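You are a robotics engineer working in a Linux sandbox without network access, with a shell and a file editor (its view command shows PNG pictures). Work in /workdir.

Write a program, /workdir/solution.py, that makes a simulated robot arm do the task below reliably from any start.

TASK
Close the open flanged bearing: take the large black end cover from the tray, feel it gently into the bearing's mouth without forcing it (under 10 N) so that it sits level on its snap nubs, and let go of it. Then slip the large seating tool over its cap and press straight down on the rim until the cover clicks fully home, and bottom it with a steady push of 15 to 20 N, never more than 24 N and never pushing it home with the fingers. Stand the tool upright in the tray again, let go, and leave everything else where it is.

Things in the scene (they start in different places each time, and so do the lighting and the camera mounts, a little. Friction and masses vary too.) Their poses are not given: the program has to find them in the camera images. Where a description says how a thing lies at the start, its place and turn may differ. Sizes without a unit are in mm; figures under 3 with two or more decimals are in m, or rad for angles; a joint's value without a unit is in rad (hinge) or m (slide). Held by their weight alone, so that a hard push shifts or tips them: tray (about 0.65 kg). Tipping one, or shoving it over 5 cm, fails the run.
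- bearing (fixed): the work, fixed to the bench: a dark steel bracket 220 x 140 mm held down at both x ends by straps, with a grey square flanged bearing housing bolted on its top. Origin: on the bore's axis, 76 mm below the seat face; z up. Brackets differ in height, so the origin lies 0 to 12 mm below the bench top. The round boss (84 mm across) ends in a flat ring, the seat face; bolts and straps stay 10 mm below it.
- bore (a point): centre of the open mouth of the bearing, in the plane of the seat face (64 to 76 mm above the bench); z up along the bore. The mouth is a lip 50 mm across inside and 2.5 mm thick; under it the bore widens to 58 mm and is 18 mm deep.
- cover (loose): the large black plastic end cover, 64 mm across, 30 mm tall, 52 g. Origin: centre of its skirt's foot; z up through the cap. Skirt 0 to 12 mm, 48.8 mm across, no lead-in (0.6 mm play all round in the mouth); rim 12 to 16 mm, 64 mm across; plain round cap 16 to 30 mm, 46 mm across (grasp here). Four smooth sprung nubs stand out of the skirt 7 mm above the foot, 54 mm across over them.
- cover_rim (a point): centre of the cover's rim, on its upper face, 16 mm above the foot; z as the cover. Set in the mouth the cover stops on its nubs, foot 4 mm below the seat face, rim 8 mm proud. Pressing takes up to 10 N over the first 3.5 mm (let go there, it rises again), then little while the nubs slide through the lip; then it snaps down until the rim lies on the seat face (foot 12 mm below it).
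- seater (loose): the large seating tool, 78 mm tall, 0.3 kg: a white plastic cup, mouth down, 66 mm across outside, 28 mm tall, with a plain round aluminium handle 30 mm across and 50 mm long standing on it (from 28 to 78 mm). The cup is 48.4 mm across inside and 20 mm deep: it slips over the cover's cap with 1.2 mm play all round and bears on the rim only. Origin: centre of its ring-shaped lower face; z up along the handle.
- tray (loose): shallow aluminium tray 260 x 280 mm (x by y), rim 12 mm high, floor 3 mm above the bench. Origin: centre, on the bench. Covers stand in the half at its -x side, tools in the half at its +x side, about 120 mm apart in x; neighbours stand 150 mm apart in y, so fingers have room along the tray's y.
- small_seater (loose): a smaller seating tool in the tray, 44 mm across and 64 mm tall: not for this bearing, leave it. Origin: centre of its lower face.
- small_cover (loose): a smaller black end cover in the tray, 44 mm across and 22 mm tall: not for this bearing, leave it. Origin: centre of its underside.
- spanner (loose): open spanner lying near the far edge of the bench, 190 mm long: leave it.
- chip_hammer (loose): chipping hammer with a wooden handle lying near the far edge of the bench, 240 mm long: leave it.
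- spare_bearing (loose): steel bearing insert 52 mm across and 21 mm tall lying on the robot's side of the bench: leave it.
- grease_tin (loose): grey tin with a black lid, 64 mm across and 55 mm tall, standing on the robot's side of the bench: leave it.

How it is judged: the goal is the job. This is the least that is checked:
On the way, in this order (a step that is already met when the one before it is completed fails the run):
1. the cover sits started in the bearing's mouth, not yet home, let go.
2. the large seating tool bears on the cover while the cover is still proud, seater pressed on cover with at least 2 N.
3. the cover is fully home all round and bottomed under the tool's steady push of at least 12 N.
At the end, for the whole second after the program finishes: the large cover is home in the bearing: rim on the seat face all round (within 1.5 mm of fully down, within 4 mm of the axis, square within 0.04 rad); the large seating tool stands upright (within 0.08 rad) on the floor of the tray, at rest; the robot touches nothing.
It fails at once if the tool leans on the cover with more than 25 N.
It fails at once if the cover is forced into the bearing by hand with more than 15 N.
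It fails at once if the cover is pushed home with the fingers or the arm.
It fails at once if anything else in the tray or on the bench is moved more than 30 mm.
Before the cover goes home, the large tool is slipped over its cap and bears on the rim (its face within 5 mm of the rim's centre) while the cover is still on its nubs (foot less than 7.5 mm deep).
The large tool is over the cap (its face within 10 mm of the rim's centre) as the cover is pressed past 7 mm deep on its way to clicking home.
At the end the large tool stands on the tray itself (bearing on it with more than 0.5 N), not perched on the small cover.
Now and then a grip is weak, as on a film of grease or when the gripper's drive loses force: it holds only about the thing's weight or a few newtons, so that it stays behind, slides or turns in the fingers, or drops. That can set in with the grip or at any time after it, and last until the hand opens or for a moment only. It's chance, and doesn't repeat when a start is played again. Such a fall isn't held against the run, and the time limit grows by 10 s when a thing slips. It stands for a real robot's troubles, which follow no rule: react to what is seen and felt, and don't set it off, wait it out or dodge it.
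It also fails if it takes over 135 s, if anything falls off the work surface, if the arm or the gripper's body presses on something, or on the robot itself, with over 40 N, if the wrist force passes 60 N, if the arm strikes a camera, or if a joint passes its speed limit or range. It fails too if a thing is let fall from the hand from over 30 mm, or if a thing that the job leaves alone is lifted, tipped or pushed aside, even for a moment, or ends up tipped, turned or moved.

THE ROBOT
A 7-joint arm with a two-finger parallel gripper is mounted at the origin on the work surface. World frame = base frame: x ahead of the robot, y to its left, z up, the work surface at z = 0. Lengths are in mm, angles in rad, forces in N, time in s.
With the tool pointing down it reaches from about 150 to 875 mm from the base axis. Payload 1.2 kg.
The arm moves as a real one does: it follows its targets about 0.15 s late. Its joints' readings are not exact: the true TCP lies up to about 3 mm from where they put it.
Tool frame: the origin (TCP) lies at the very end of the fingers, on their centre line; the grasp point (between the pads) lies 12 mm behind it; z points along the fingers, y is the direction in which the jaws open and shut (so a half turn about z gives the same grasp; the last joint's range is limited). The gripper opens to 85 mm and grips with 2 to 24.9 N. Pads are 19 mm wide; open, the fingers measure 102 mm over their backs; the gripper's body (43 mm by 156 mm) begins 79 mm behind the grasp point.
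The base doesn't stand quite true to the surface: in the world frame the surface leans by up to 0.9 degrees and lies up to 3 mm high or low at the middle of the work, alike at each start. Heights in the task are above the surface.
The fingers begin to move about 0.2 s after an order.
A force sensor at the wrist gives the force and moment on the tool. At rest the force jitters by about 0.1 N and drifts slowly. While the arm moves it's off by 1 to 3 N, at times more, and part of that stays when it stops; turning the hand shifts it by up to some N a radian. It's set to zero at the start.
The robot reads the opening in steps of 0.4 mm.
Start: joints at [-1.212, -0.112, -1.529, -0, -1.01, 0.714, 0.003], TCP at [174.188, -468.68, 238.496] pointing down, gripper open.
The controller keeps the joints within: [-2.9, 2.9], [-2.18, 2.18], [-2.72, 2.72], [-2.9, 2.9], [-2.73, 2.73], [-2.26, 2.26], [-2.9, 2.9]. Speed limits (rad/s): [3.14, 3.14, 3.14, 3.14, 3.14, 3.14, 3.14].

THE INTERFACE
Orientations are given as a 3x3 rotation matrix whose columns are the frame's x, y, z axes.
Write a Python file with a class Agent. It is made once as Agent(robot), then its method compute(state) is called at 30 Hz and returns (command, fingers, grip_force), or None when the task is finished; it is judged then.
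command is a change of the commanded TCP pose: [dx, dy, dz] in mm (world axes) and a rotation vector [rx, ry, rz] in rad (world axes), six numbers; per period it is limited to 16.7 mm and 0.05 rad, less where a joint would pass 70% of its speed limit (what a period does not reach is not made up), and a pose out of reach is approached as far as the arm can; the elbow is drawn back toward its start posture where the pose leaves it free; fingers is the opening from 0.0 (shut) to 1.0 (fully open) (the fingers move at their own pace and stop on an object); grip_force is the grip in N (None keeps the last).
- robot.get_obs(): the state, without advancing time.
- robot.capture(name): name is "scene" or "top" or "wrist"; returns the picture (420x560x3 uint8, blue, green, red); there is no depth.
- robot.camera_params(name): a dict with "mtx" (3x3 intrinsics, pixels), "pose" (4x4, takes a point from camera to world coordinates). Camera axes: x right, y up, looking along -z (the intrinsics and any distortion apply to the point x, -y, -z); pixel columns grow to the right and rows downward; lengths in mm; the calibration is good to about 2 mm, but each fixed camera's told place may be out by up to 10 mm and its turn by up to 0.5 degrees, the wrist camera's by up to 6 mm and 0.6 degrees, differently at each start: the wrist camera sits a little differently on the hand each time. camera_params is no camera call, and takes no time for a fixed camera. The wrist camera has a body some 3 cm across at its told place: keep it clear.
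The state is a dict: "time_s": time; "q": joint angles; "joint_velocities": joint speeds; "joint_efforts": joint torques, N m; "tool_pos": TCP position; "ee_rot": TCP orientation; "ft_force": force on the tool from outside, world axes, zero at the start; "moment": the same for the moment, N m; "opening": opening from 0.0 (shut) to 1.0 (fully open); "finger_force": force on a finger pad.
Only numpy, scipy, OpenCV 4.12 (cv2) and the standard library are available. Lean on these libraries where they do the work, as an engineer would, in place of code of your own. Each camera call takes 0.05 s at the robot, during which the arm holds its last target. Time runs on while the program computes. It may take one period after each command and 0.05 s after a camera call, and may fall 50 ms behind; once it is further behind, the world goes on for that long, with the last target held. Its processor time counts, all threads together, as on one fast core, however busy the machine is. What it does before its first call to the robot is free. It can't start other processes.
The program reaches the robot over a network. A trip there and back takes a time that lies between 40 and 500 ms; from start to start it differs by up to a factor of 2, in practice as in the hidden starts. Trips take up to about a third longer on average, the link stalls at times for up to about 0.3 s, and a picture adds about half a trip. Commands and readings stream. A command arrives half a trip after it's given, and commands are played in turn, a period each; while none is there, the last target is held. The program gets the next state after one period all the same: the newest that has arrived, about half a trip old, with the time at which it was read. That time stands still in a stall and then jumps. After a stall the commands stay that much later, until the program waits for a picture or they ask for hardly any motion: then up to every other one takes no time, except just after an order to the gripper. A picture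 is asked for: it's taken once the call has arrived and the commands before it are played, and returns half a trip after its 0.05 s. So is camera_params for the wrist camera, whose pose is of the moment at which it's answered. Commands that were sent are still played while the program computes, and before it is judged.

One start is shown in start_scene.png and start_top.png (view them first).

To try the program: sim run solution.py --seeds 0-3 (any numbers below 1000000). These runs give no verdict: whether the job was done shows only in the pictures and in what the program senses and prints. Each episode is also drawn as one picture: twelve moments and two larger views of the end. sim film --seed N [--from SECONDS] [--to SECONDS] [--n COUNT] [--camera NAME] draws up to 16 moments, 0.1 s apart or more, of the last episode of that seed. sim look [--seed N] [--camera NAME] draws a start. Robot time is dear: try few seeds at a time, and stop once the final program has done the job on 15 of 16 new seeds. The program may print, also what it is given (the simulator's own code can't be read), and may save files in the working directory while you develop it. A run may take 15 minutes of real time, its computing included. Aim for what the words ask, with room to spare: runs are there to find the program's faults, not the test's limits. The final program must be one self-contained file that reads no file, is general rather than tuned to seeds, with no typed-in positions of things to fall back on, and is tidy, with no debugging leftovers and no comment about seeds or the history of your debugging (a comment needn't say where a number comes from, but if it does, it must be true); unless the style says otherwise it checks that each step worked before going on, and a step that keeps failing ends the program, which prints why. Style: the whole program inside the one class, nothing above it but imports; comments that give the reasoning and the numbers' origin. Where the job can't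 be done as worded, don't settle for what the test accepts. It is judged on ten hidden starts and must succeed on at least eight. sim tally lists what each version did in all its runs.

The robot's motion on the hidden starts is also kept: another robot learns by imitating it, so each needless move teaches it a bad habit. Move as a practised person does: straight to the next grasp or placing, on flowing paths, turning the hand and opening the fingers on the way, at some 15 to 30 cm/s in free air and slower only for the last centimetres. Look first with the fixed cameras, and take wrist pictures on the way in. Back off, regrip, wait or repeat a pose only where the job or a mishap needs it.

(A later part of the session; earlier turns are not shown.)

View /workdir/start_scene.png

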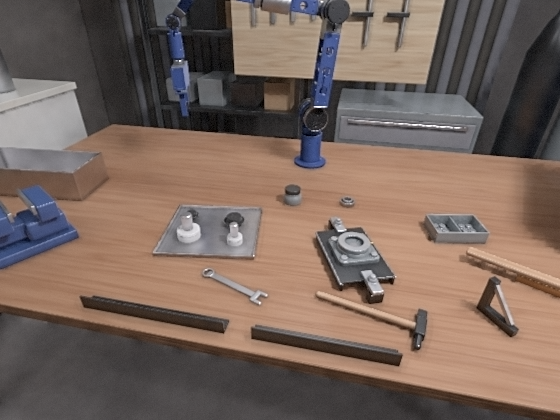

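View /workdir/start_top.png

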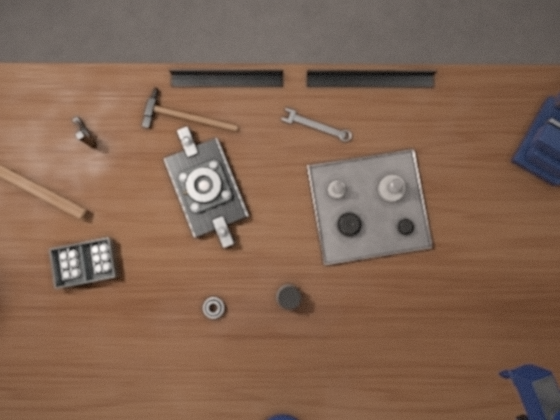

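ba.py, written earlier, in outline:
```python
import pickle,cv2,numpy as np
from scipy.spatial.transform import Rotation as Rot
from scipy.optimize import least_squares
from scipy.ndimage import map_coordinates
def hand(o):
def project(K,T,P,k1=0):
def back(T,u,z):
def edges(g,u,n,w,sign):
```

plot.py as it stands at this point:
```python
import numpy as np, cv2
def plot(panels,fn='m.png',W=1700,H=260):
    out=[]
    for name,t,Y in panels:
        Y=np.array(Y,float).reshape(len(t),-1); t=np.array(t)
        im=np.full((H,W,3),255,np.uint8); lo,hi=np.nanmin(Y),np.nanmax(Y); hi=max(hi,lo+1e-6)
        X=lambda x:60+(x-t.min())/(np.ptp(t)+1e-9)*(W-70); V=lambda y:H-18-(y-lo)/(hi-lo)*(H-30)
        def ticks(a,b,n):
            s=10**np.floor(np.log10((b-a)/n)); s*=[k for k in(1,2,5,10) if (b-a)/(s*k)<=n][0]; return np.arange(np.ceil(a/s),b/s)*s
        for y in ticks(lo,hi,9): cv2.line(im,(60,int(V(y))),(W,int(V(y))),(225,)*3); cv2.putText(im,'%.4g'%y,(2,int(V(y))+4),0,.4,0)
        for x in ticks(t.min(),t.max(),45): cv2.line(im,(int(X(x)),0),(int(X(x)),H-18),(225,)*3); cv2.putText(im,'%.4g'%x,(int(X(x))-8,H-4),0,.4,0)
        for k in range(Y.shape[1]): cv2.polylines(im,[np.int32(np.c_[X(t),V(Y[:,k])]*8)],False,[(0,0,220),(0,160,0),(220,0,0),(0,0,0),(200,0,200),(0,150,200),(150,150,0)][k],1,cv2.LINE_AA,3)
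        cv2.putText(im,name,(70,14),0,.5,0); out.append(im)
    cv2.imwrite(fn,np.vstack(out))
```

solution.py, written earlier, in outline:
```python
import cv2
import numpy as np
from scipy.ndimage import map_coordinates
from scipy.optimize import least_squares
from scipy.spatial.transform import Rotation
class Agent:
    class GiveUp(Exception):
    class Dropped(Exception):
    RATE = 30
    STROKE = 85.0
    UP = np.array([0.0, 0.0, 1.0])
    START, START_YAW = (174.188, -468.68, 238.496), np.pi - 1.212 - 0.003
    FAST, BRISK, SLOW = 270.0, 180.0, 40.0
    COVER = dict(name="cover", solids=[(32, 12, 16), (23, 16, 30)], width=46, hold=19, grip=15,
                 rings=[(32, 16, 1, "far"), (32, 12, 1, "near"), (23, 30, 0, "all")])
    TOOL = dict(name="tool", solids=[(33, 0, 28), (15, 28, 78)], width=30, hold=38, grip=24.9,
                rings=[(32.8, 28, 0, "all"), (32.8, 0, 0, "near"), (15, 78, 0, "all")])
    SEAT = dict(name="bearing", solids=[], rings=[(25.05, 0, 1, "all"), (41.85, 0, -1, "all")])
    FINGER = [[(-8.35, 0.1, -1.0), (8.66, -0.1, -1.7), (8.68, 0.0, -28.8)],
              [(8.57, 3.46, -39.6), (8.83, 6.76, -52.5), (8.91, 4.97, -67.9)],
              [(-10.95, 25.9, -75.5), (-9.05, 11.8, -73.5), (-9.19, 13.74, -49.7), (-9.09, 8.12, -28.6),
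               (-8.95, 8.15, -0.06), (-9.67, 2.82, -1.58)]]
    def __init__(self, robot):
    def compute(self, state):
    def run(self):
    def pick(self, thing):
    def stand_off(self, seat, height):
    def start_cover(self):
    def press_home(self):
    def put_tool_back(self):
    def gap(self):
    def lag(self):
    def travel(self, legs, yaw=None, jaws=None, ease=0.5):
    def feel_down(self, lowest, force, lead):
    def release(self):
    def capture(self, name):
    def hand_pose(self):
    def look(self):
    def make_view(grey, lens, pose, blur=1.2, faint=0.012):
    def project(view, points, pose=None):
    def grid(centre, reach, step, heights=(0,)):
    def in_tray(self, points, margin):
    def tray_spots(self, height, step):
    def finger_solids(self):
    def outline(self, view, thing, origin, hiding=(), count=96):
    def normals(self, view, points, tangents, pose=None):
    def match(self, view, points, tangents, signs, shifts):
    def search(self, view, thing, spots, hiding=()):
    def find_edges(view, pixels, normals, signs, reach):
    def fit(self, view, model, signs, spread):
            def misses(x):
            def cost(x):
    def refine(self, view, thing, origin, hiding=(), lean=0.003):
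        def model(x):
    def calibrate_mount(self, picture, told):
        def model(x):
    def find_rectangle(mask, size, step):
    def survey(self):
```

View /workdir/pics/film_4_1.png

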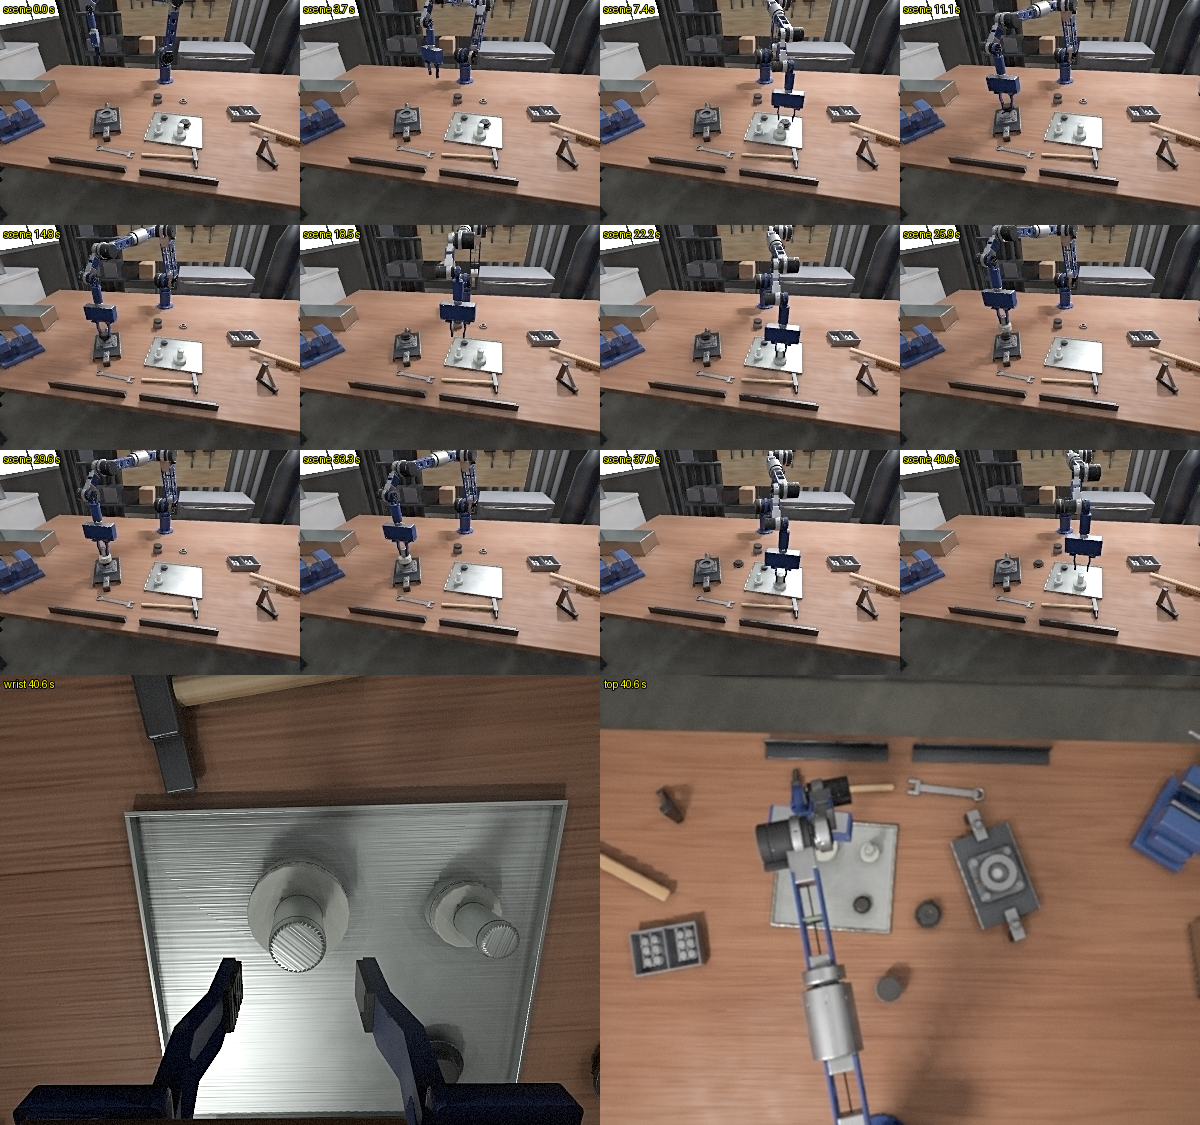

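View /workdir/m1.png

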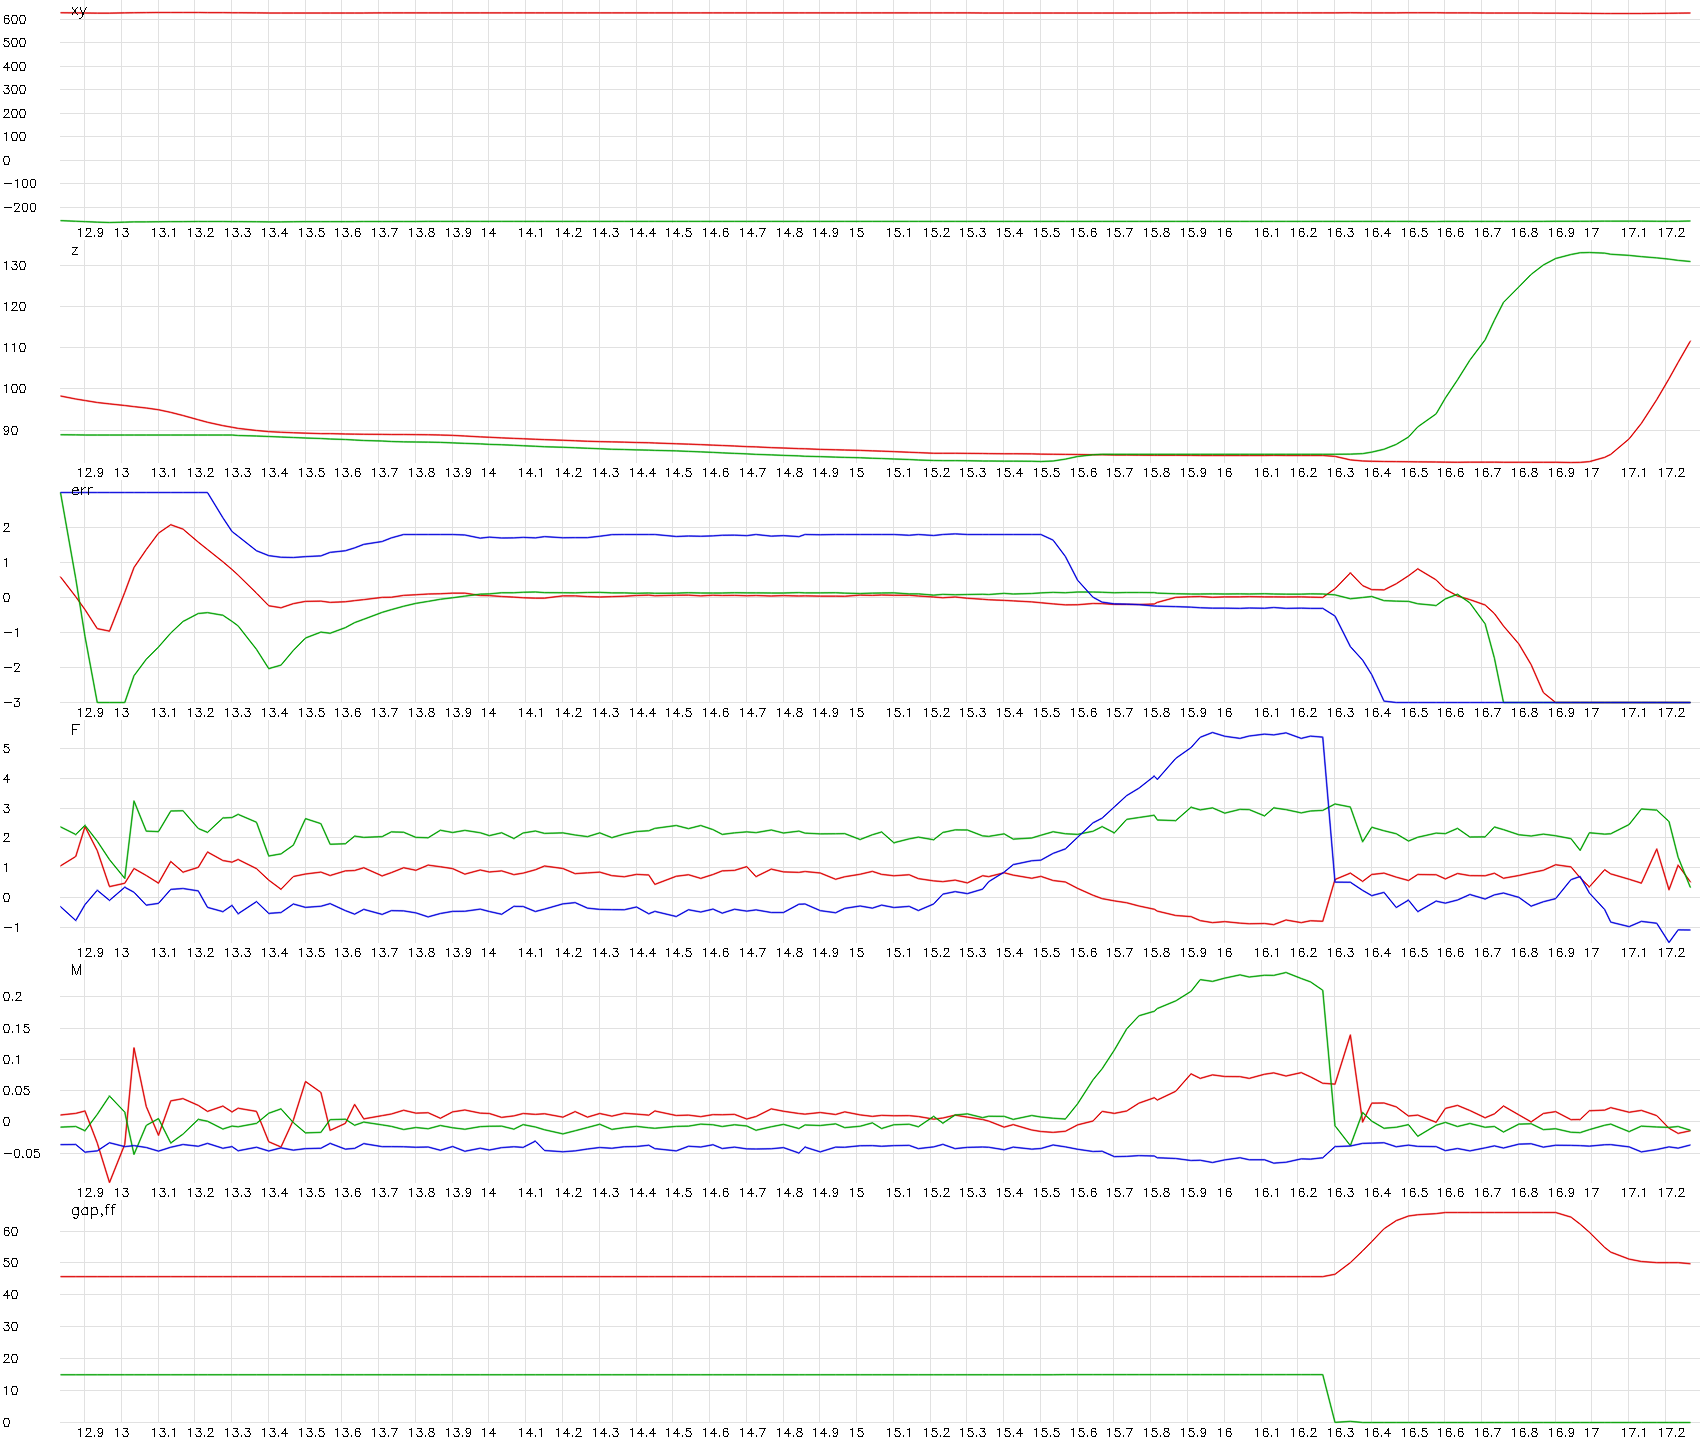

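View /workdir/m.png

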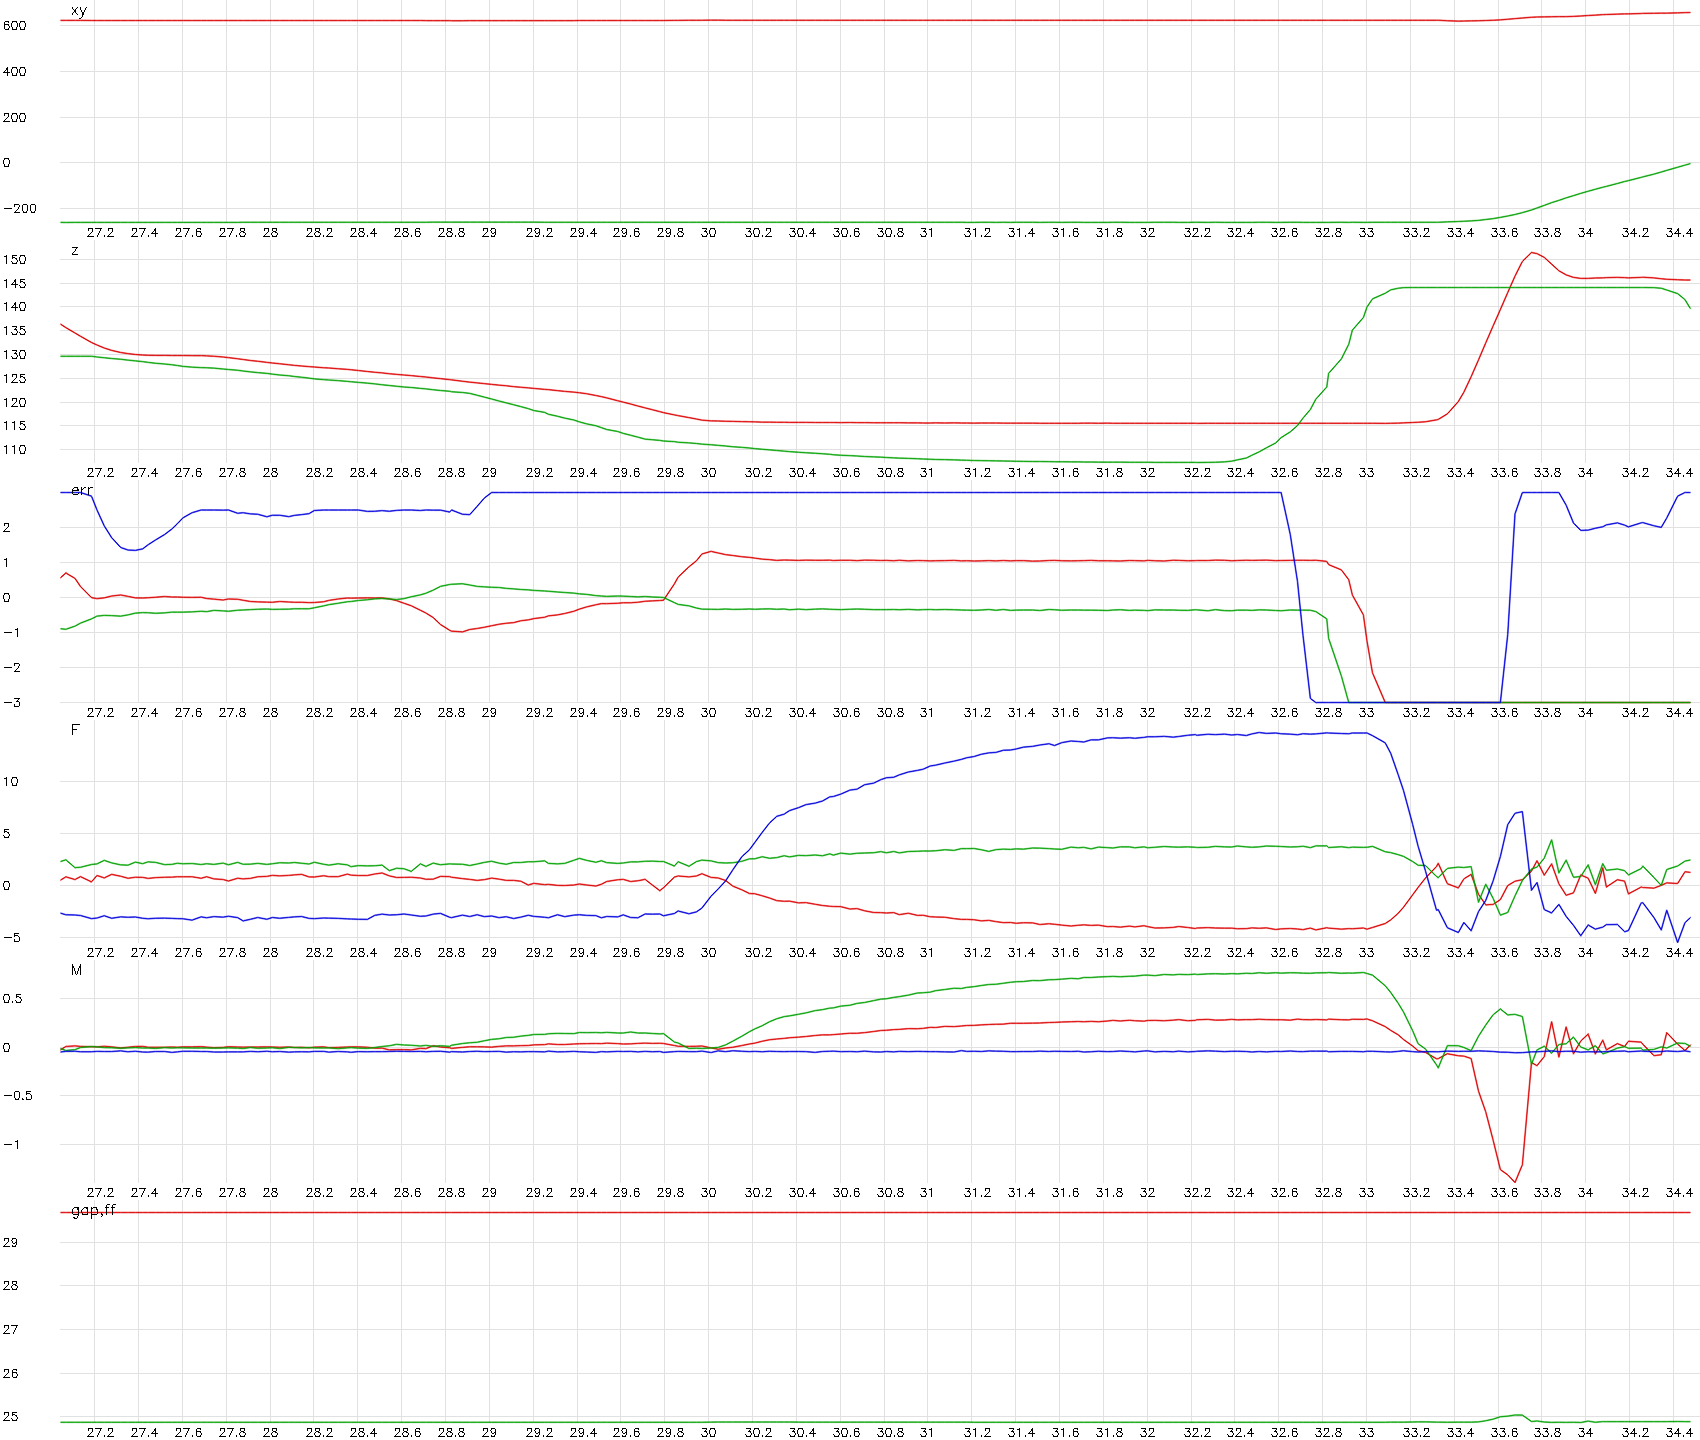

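```bash
cd /workdir; cp d/r215916827.pkl d/first.pkl; python3 -c "
import pickle,cv2,numpy as np
log,pics,fits=pickle.load(open('d/first.pkl','rb'))
z=lambda im,x,y,w,h,s,g:np.uint8(255*(cv2.resize(im[y:y+h,x:x+w],None,fx=s,fy=s,interpolation=cv2.INTER_CUBIC)/255)**g)
cv2.imwrite('m.png',np.hstack([np.uint8(np.clip(z(pics[3][1],205,165,150,190,6,1)*2.,0,255)),z(pics[5][1],205,185,150,190,6,1)]))
"
cat > rings.py <<'E'
from ba import *
import solution
a=solution.Agent.__new__(solution.Agent); a.lens=K; a.state=P[0][2]; m=a.calibrate_mount(P[0][1],M)
for thing,o,ks in ((a.COVER,[590.4,174.7,-1.2],[1,2,3,4,5]),(a.TOOL,[686.9,150.9,-.5],[1,3,4,5])):
  for k in ks:
    a.state=P[k][2]; v=a.make_view(P[k][1].mean(2),K,hand(P[k][2])@m); hid=a.finger_solids()
    c,_=a.search(v,thing,a.grid(np.array(o),5,.5),hid); out=[]
    for ring in thing['rings']:
        p,t,s=a.outline(v,dict(thing,rings=[ring]),c,hid); rad=p*[1,1,0]/ring[0]
        x,sh=a.fit(v,lambda x:(c+p+[x[0],x[1],0]+x[2]*rad,t),s,np.array([2,2,2.]))
        out.append(f'{ring[:2]} {(c+x)[:2].round(2)} dr {x[2]:.2f} q {sh:.2f}')
    print(k,' | '.join(out))
E
python3 rings.py
```

View /workdir/m.png

```text
mount [ 2.96  4.65 -0.64] [-0.004 -0.    -0.   ] 1.0
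1 (32, 16) [590.83 173.44] dr -0.02 q 1.00 | (32, 12) [590.12 173.72] dr 0.11 q 0.79 | (23, 30) [590.11 173.79] dr -0.18 q 0.89
2 (32, 16) [590.79 173.46] dr 0.03 q 0.98 | (32, 12) [589.45 173.53] dr 0.53 q 0.94 | (23, 30) [590.01 173.84] dr -0.14 q 0.79
3 (32, 16) [591.2  173.29] dr -0.04 q 1.00 | (32, 12) [590.73 172.85] dr 0.22 q 0.82 | (23, 30) [590.45 173.13] dr 0.43 q 0.65
4 (32, 16) [590.68 172.04] dr -0.09 q 1.00 | (32, 12) [589.64 172.41] dr -0.03 q 0.93 | (23, 30) [590.15 172.49] dr -0.55 q 0.84
5 (32, 16) [590.39 172.17] dr -0.09 q 1.00 | (32, 12) [589.31 172.58] dr 0.05 q 0.98 | (23, 30) [589.9  172.69] dr -0.49 q 0.93
1 (32.8, 28) [689.01 150.95] dr -0.21 q 1.00 | (32.8, 0) [690.51 149.25] dr 1.33 q 1.00 | (15, 78) [690.02 151.7 ] dr -1.09 q 0.68
3 (32.8, 28) [689.85 150.84] dr -0.17 q 0.89 | (32.8, 0) [687.86 157.58] dr -3.78 q 0.55 | (15, 78) [689.01 152.97] dr 0.86 q 0.46
4 (32.8, 28) [689.34 149.19] dr -0.50 q 0.84 | (32.8, 0) [682.51 148.67] dr 2.51 q 0.94 | (15, 78) [688.35 149.53] dr -1.43 q 0.82
5 (32.8, 28) [688.99 149.43] dr -0.46 q 0.74 | (32.8, 0) [683.21 148.68] dr 1.81 q 0.59 | (15, 78) [688.35 149.85] dr -1.55 q 0.70
```

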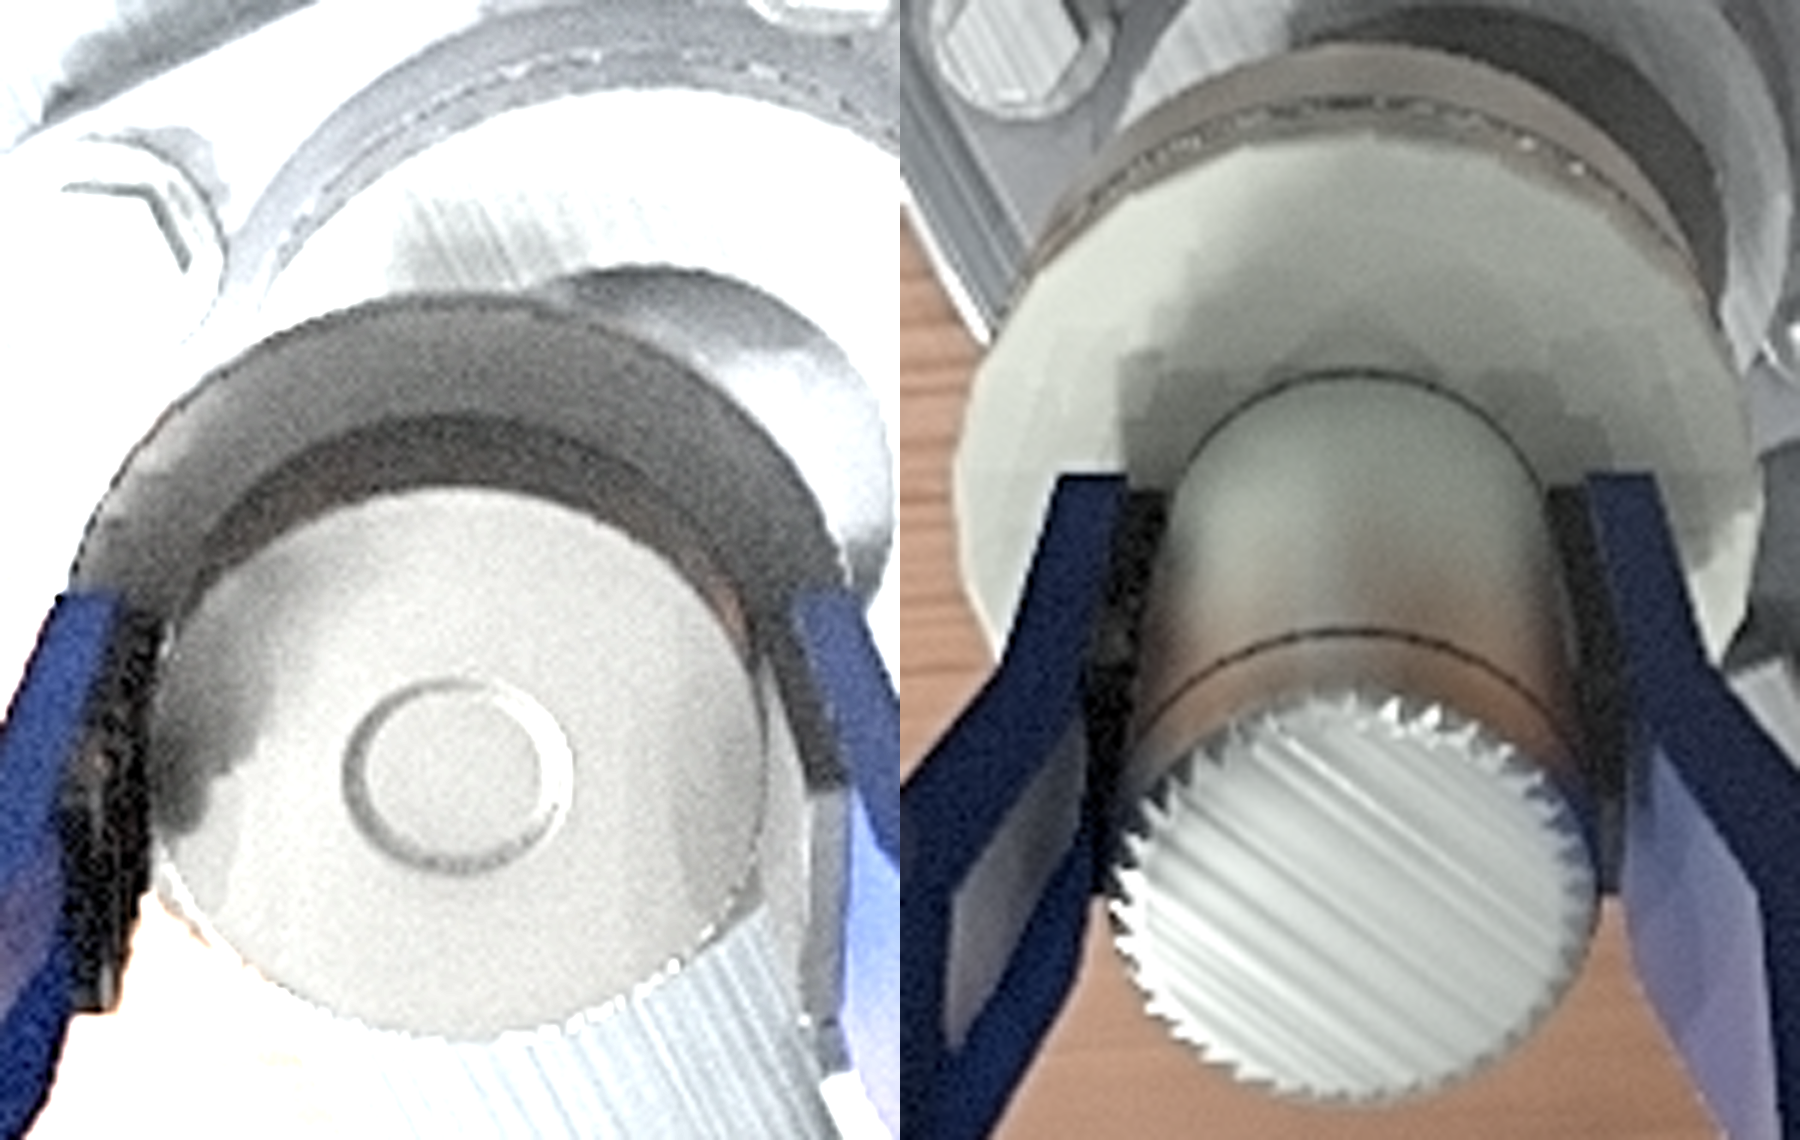

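```bash
cd /workdir; python3 -c "
import pickle,cv2,numpy as np
from plot import plot
log,P,F=pickle.load(open('d/first.pkl','rb'))
pan=[]
for a,b in((10.5,16.5),(24.5,31)):
  L=[l for l in log if a<l[0]['time_s']<b]; t=[l[0]['time_s'] for l in L]
  q=np.array([l[0]['q'] for l in L]); p=np.array([l[0]['tool_pos'] for l in L]); e=np.array([l[0]['joint_efforts'] for l in L])
  pan.append(('q: r g b k m y c',t,np.clip(q-q[-20],-.03,.03)*1000)); pan.append(('xy',t,np.clip(p-p[-20],-6,6)[:,:2])); pan.append(('eff',t,np.clip(e-e[-60],-4,4)))
print(q[-1])
plot(pan,H=270)
"
```

View /workdir/m.png

```text
[-3.88012872e-01  3.66584086e-01 -1.27145182e+00 -7.24696516e-05
 -7.90731430e-01  7.08491992e-01 -3.18967523e-01]
```

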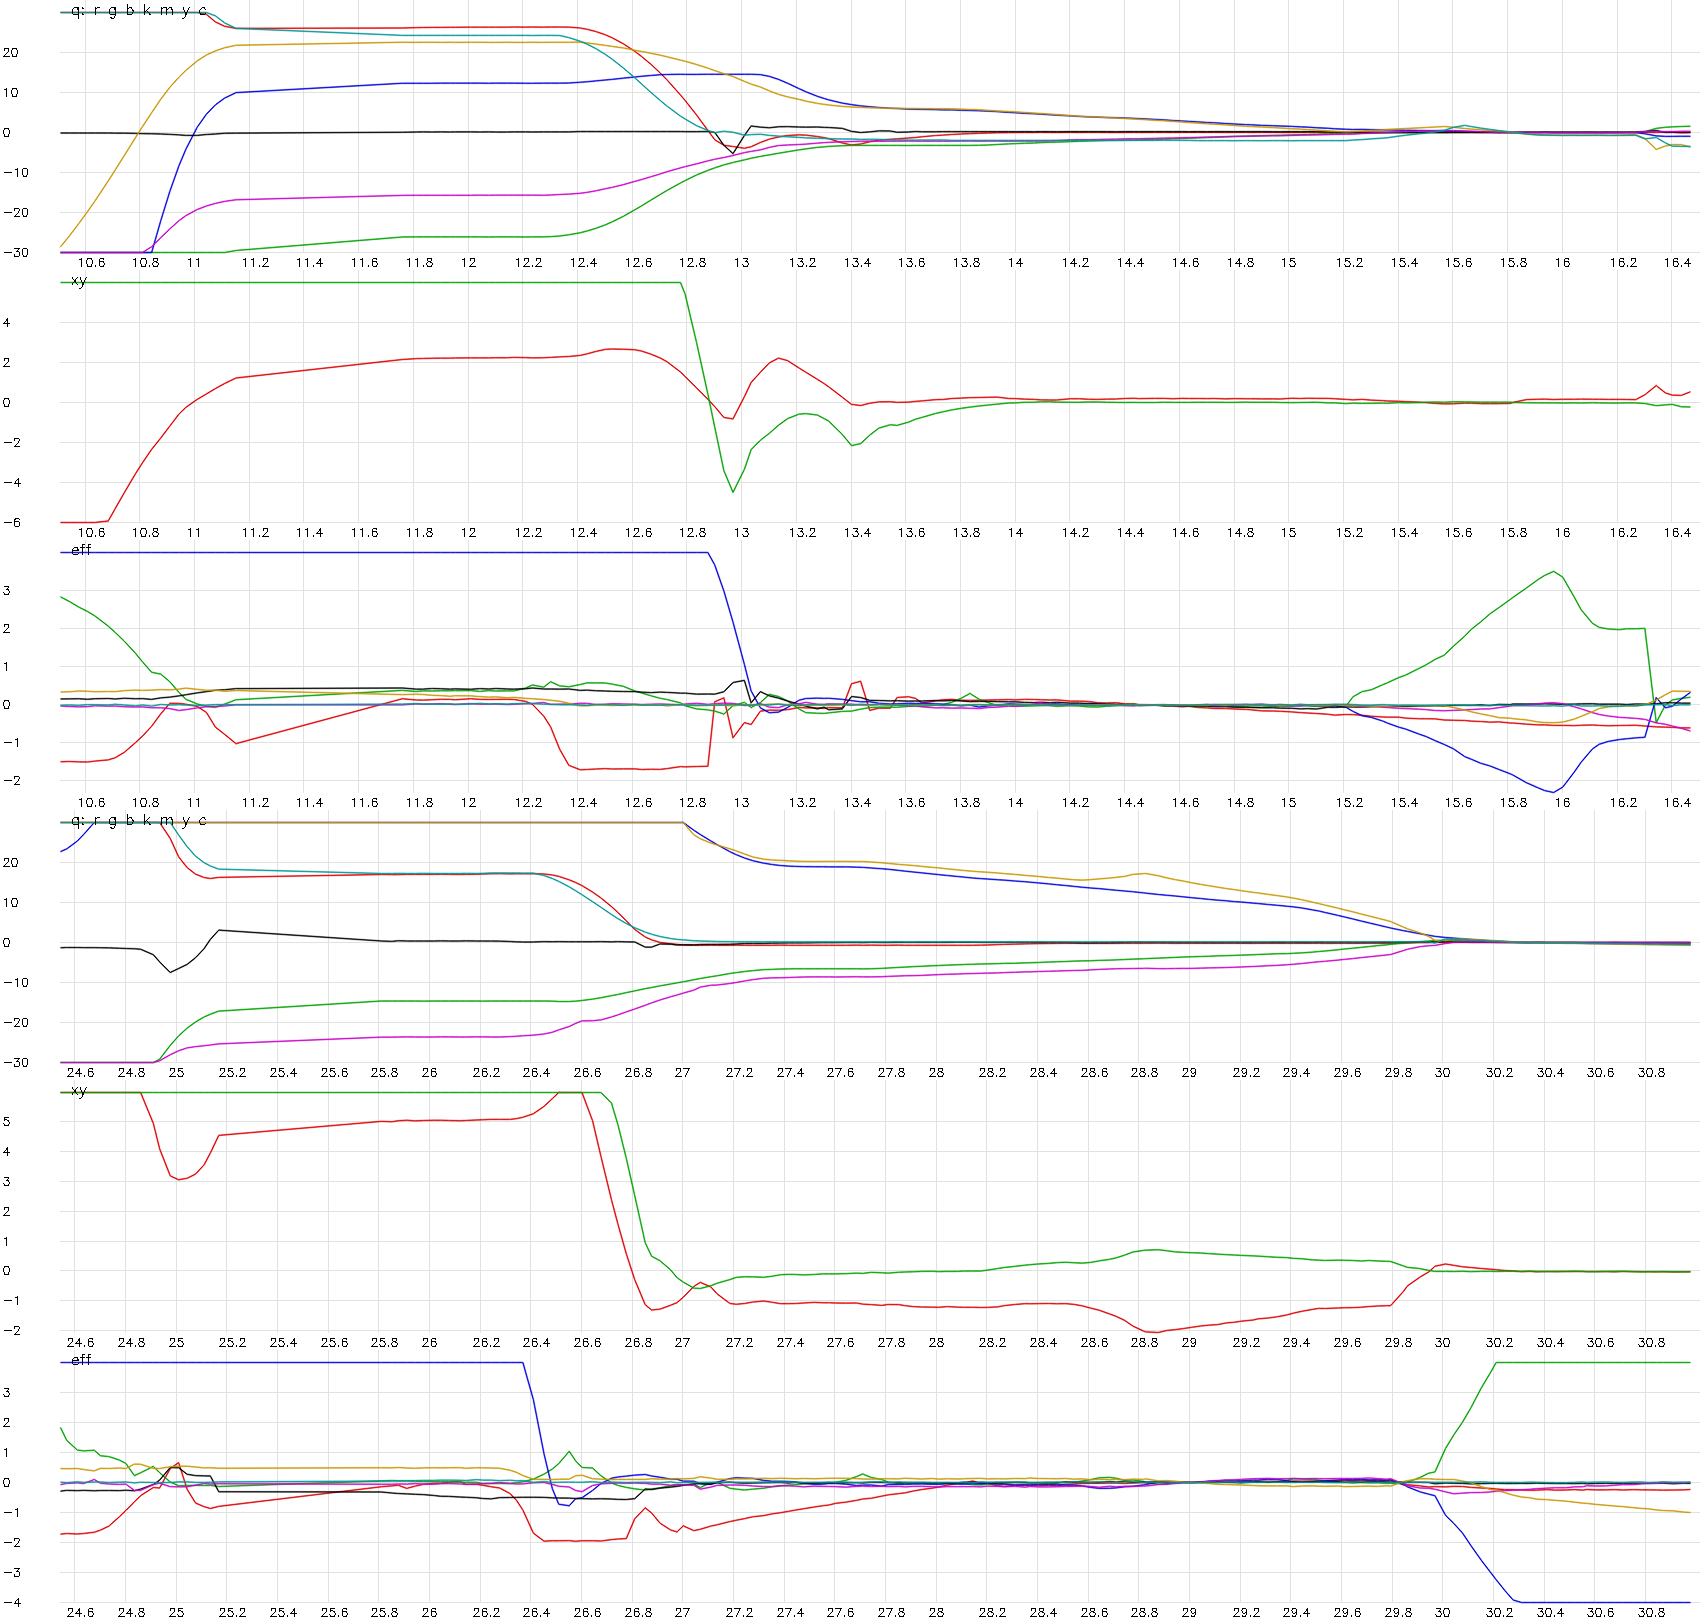

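```bash
cd /workdir; cat > rings.py <<'E'
from ba import *
import solution
a=solution.Agent.__new__(solution.Agent); a.lens=K; a.state=P[0][2]; m=a.calibrate_mount(P[0][1],M)
log,pics,fits=pickle.load(open('d/first.pkl','rb'))
CV=dict(a.COVER,rings=[(32,15.3,1,'far'),(32,12.7,1,'near'),(22.5,30,-1,'near'),(23,29.4,0,'far'),(23,16,1,'near')])
TL=dict(a.TOOL,rings=[(32.55,28,0,'far'),(32.55,28,-1,'near'),(32.9,.5,0,'near'),(13.7,78,0,'all'),(15,77,0,'far')])
for thing,L in ((CV,[(P[k][1],P[k][2],[590.3,173.4,-1.2]) for k in (1,2,3,4,5)]+[(pics[2][1],pics[2][2],[590.3,174.4,-1.2]),(pics[3][1],pics[3][2],pics[3][2]['tool_pos']-[0,0,18.2])]),
   (TL,[(P[k][1],P[k][2],[689,150,-.5]) for k in (1,4,5)]+[(pics[4][1],pics[4][2],[689,151,-.5]),(pics[5][1],pics[5][2],pics[5][2]['tool_pos']-[-2,0,33.5])])):
  print(thing['rings'])
  for im,st,o in L:
    a.state=st; v=a.make_view(im.mean(2),K,hand(st)@m); hid=a.finger_solids(); o=np.array(o)
    c,sc=a.search(v,thing,a.grid(o,3,.25),hid); out=[]
    p,t,s=a.outline(v,thing,c,hid); x,_=a.fit(v,lambda x:(c+p+[*x,0],t),s,np.array([2,2.])); c=c+[*x,0]
    for ring in thing['rings']:
        p,t,s=a.outline(v,dict(thing,rings=[ring]),c,hid); rad=p*[1,1,0]/ring[0]
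        if len(p)<3: out.append('--'); continue
        x,sh=a.fit(v,lambda x:(c+p+x[0]*rad,t),s,np.array([2.]))
        out.append(f'dr {x[0]:5.2f} q {sh:.2f} n{len(p)}')
    r=a.refine(v,thing,c,hid)
    print((c-o)[:2].round(2),round(sc,2),' | '.join(out),' free:',(r[0]-o).round(2),r[1])
E
python3 rings.py
```

```text
mount [ 2.96  4.65 -0.64] [-0.004 -0.    -0.   ] 1.0
[(32, 15.3, 1, 'far'), (32, 12.7, 1, 'near'), (22.5, 30, -1, 'near'), (23, 29.4, 0, 'far'), (23, 16, 1, 'near')]
[0.19 0.23] 0.73 dr -0.04 q 0.98 n63 | dr -0.12 q 0.76 n33 | dr  0.10 q 0.95 n38 | dr  0.04 q 0.73 n59 | dr  0.64 q 0.22 n37  free: [ 0.16 -0.11 -0.19] [-0.02 -0.  ]
[0.09 0.21] 0.75 dr  0.02 q 1.00 n63 | dr -0.16 q 1.00 n33 | dr  0.13 q 0.89 n38 | dr  0.48 q 0.54 n59 | dr  0.64 q 0.38 n37  free: [ 0.11 -0.05  0.12] [-0.019 -0.   ]
[ 0.82 -0.02] 0.77 dr  0.13 q 1.00 n41 | dr -0.09 q 0.79 n39 | dr  0.55 q 0.78 n41 | dr  0.44 q 0.54 n46 | dr  0.18 q 0.61 n41  free: [ 0.85 -0.57  0.41] [-0.036 -0.002]
[-0.08 -1.08] 0.92 dr -0.07 q 1.00 n34 | dr -0.24 q 0.95 n42 | dr -0.10 q 1.00 n44 | dr -0.26 q 0.63 n52 | dr  0.38 q 0.95 n44  free: [-0.5  -1.3  -0.76] [-0.015  0.001]
[-0.4  -0.89] 0.91 dr  0.02 q 1.00 n28 | dr -0.11 q 0.98 n42 | dr -0.03 q 0.98 n44 | dr -0.01 q 0.65 n52 | dr  0.28 q 0.86 n44  free: [-0.74 -1.16 -0.3 ] [-0.016  0.005]
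[-0.05  0.54] 0.67 dr -0.02 q 0.98 n62 | dr -0.07 q 0.91 n34 | dr  0.05 q 0.89 n38 | dr  0.02 q 0.53 n58 | dr  1.64 q 0.37 n38  free: [-0.05  0.4  -0.06] [-0.01  -0.001]
[-0.    0.08] 0.85 dr -0.14 q 1.00 n4 | dr -0.40 q 0.89 n35 | dr  0.06 q 0.94 n35 | dr  0.11 q 0.85 n27 | dr  0.11 q 0.75 n36  free: [-0.82 -0.05 -0.62] [-0.004  0.017]
[(32.55, 28, 0, 'far'), (32.55, 28, -1, 'near'), (32.9, 0.5, 0, 'near'), (13.7, 78, 0, 'all'), (15, 77, 0, 'far')]
[-0.03  1.08] 0.77 dr  0.02 q 0.96 n74 | dr  0.07 q 1.00 n22 | dr -1.00 q 1.00 n21 | dr -0.68 q 0.64 n96 | dr -1.87 q 0.61 n59  free: [ 0.45  0.22 -1.29] [-0.019 -0.007]
[-0.07 -0.66] 0.67 dr -0.30 q 0.77 n48 | dr  0.09 q 0.86 n35 | dr -3.18 q 0.50 n34 | dr  0.04 q 0.60 n96 | dr -0.98 q 0.87 n55  free: [ 0.07 -1.35 -6.22] [-0.015 -0.027]
[-0.2  -0.44] 0.66 dr -0.21 q 0.82 n40 | dr -0.04 q 0.69 n35 | dr -2.50 q 0.29 n34 | dr -0.10 q 0.61 n96 | dr -0.99 q 0.89 n55  free: [-0.5  -0.58 -1.85] [-0.001 -0.007]
[-0.34 -0.17] 0.66 dr -0.22 q 0.88 n41 | dr -0.05 q 0.69 n35 | dr -3.39 q 0.34 n35 | dr -0.10 q 0.60 n96 | dr -1.05 q 0.89 n54  free: [-0.89 -0.03 -2.36] [ 0.004 -0.006]
[ 0.11 -0.57] 0.74 dr  0.02 q 0.94 n17 | dr -0.09 q 0.63 n35 | dr -0.06 q 0.91 n35 | dr -0.04 q 0.51 n65 | dr -1.36 q 0.35 n26  free: [-0.52 -0.73 -2.77] [-0.019 -0.009]
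```

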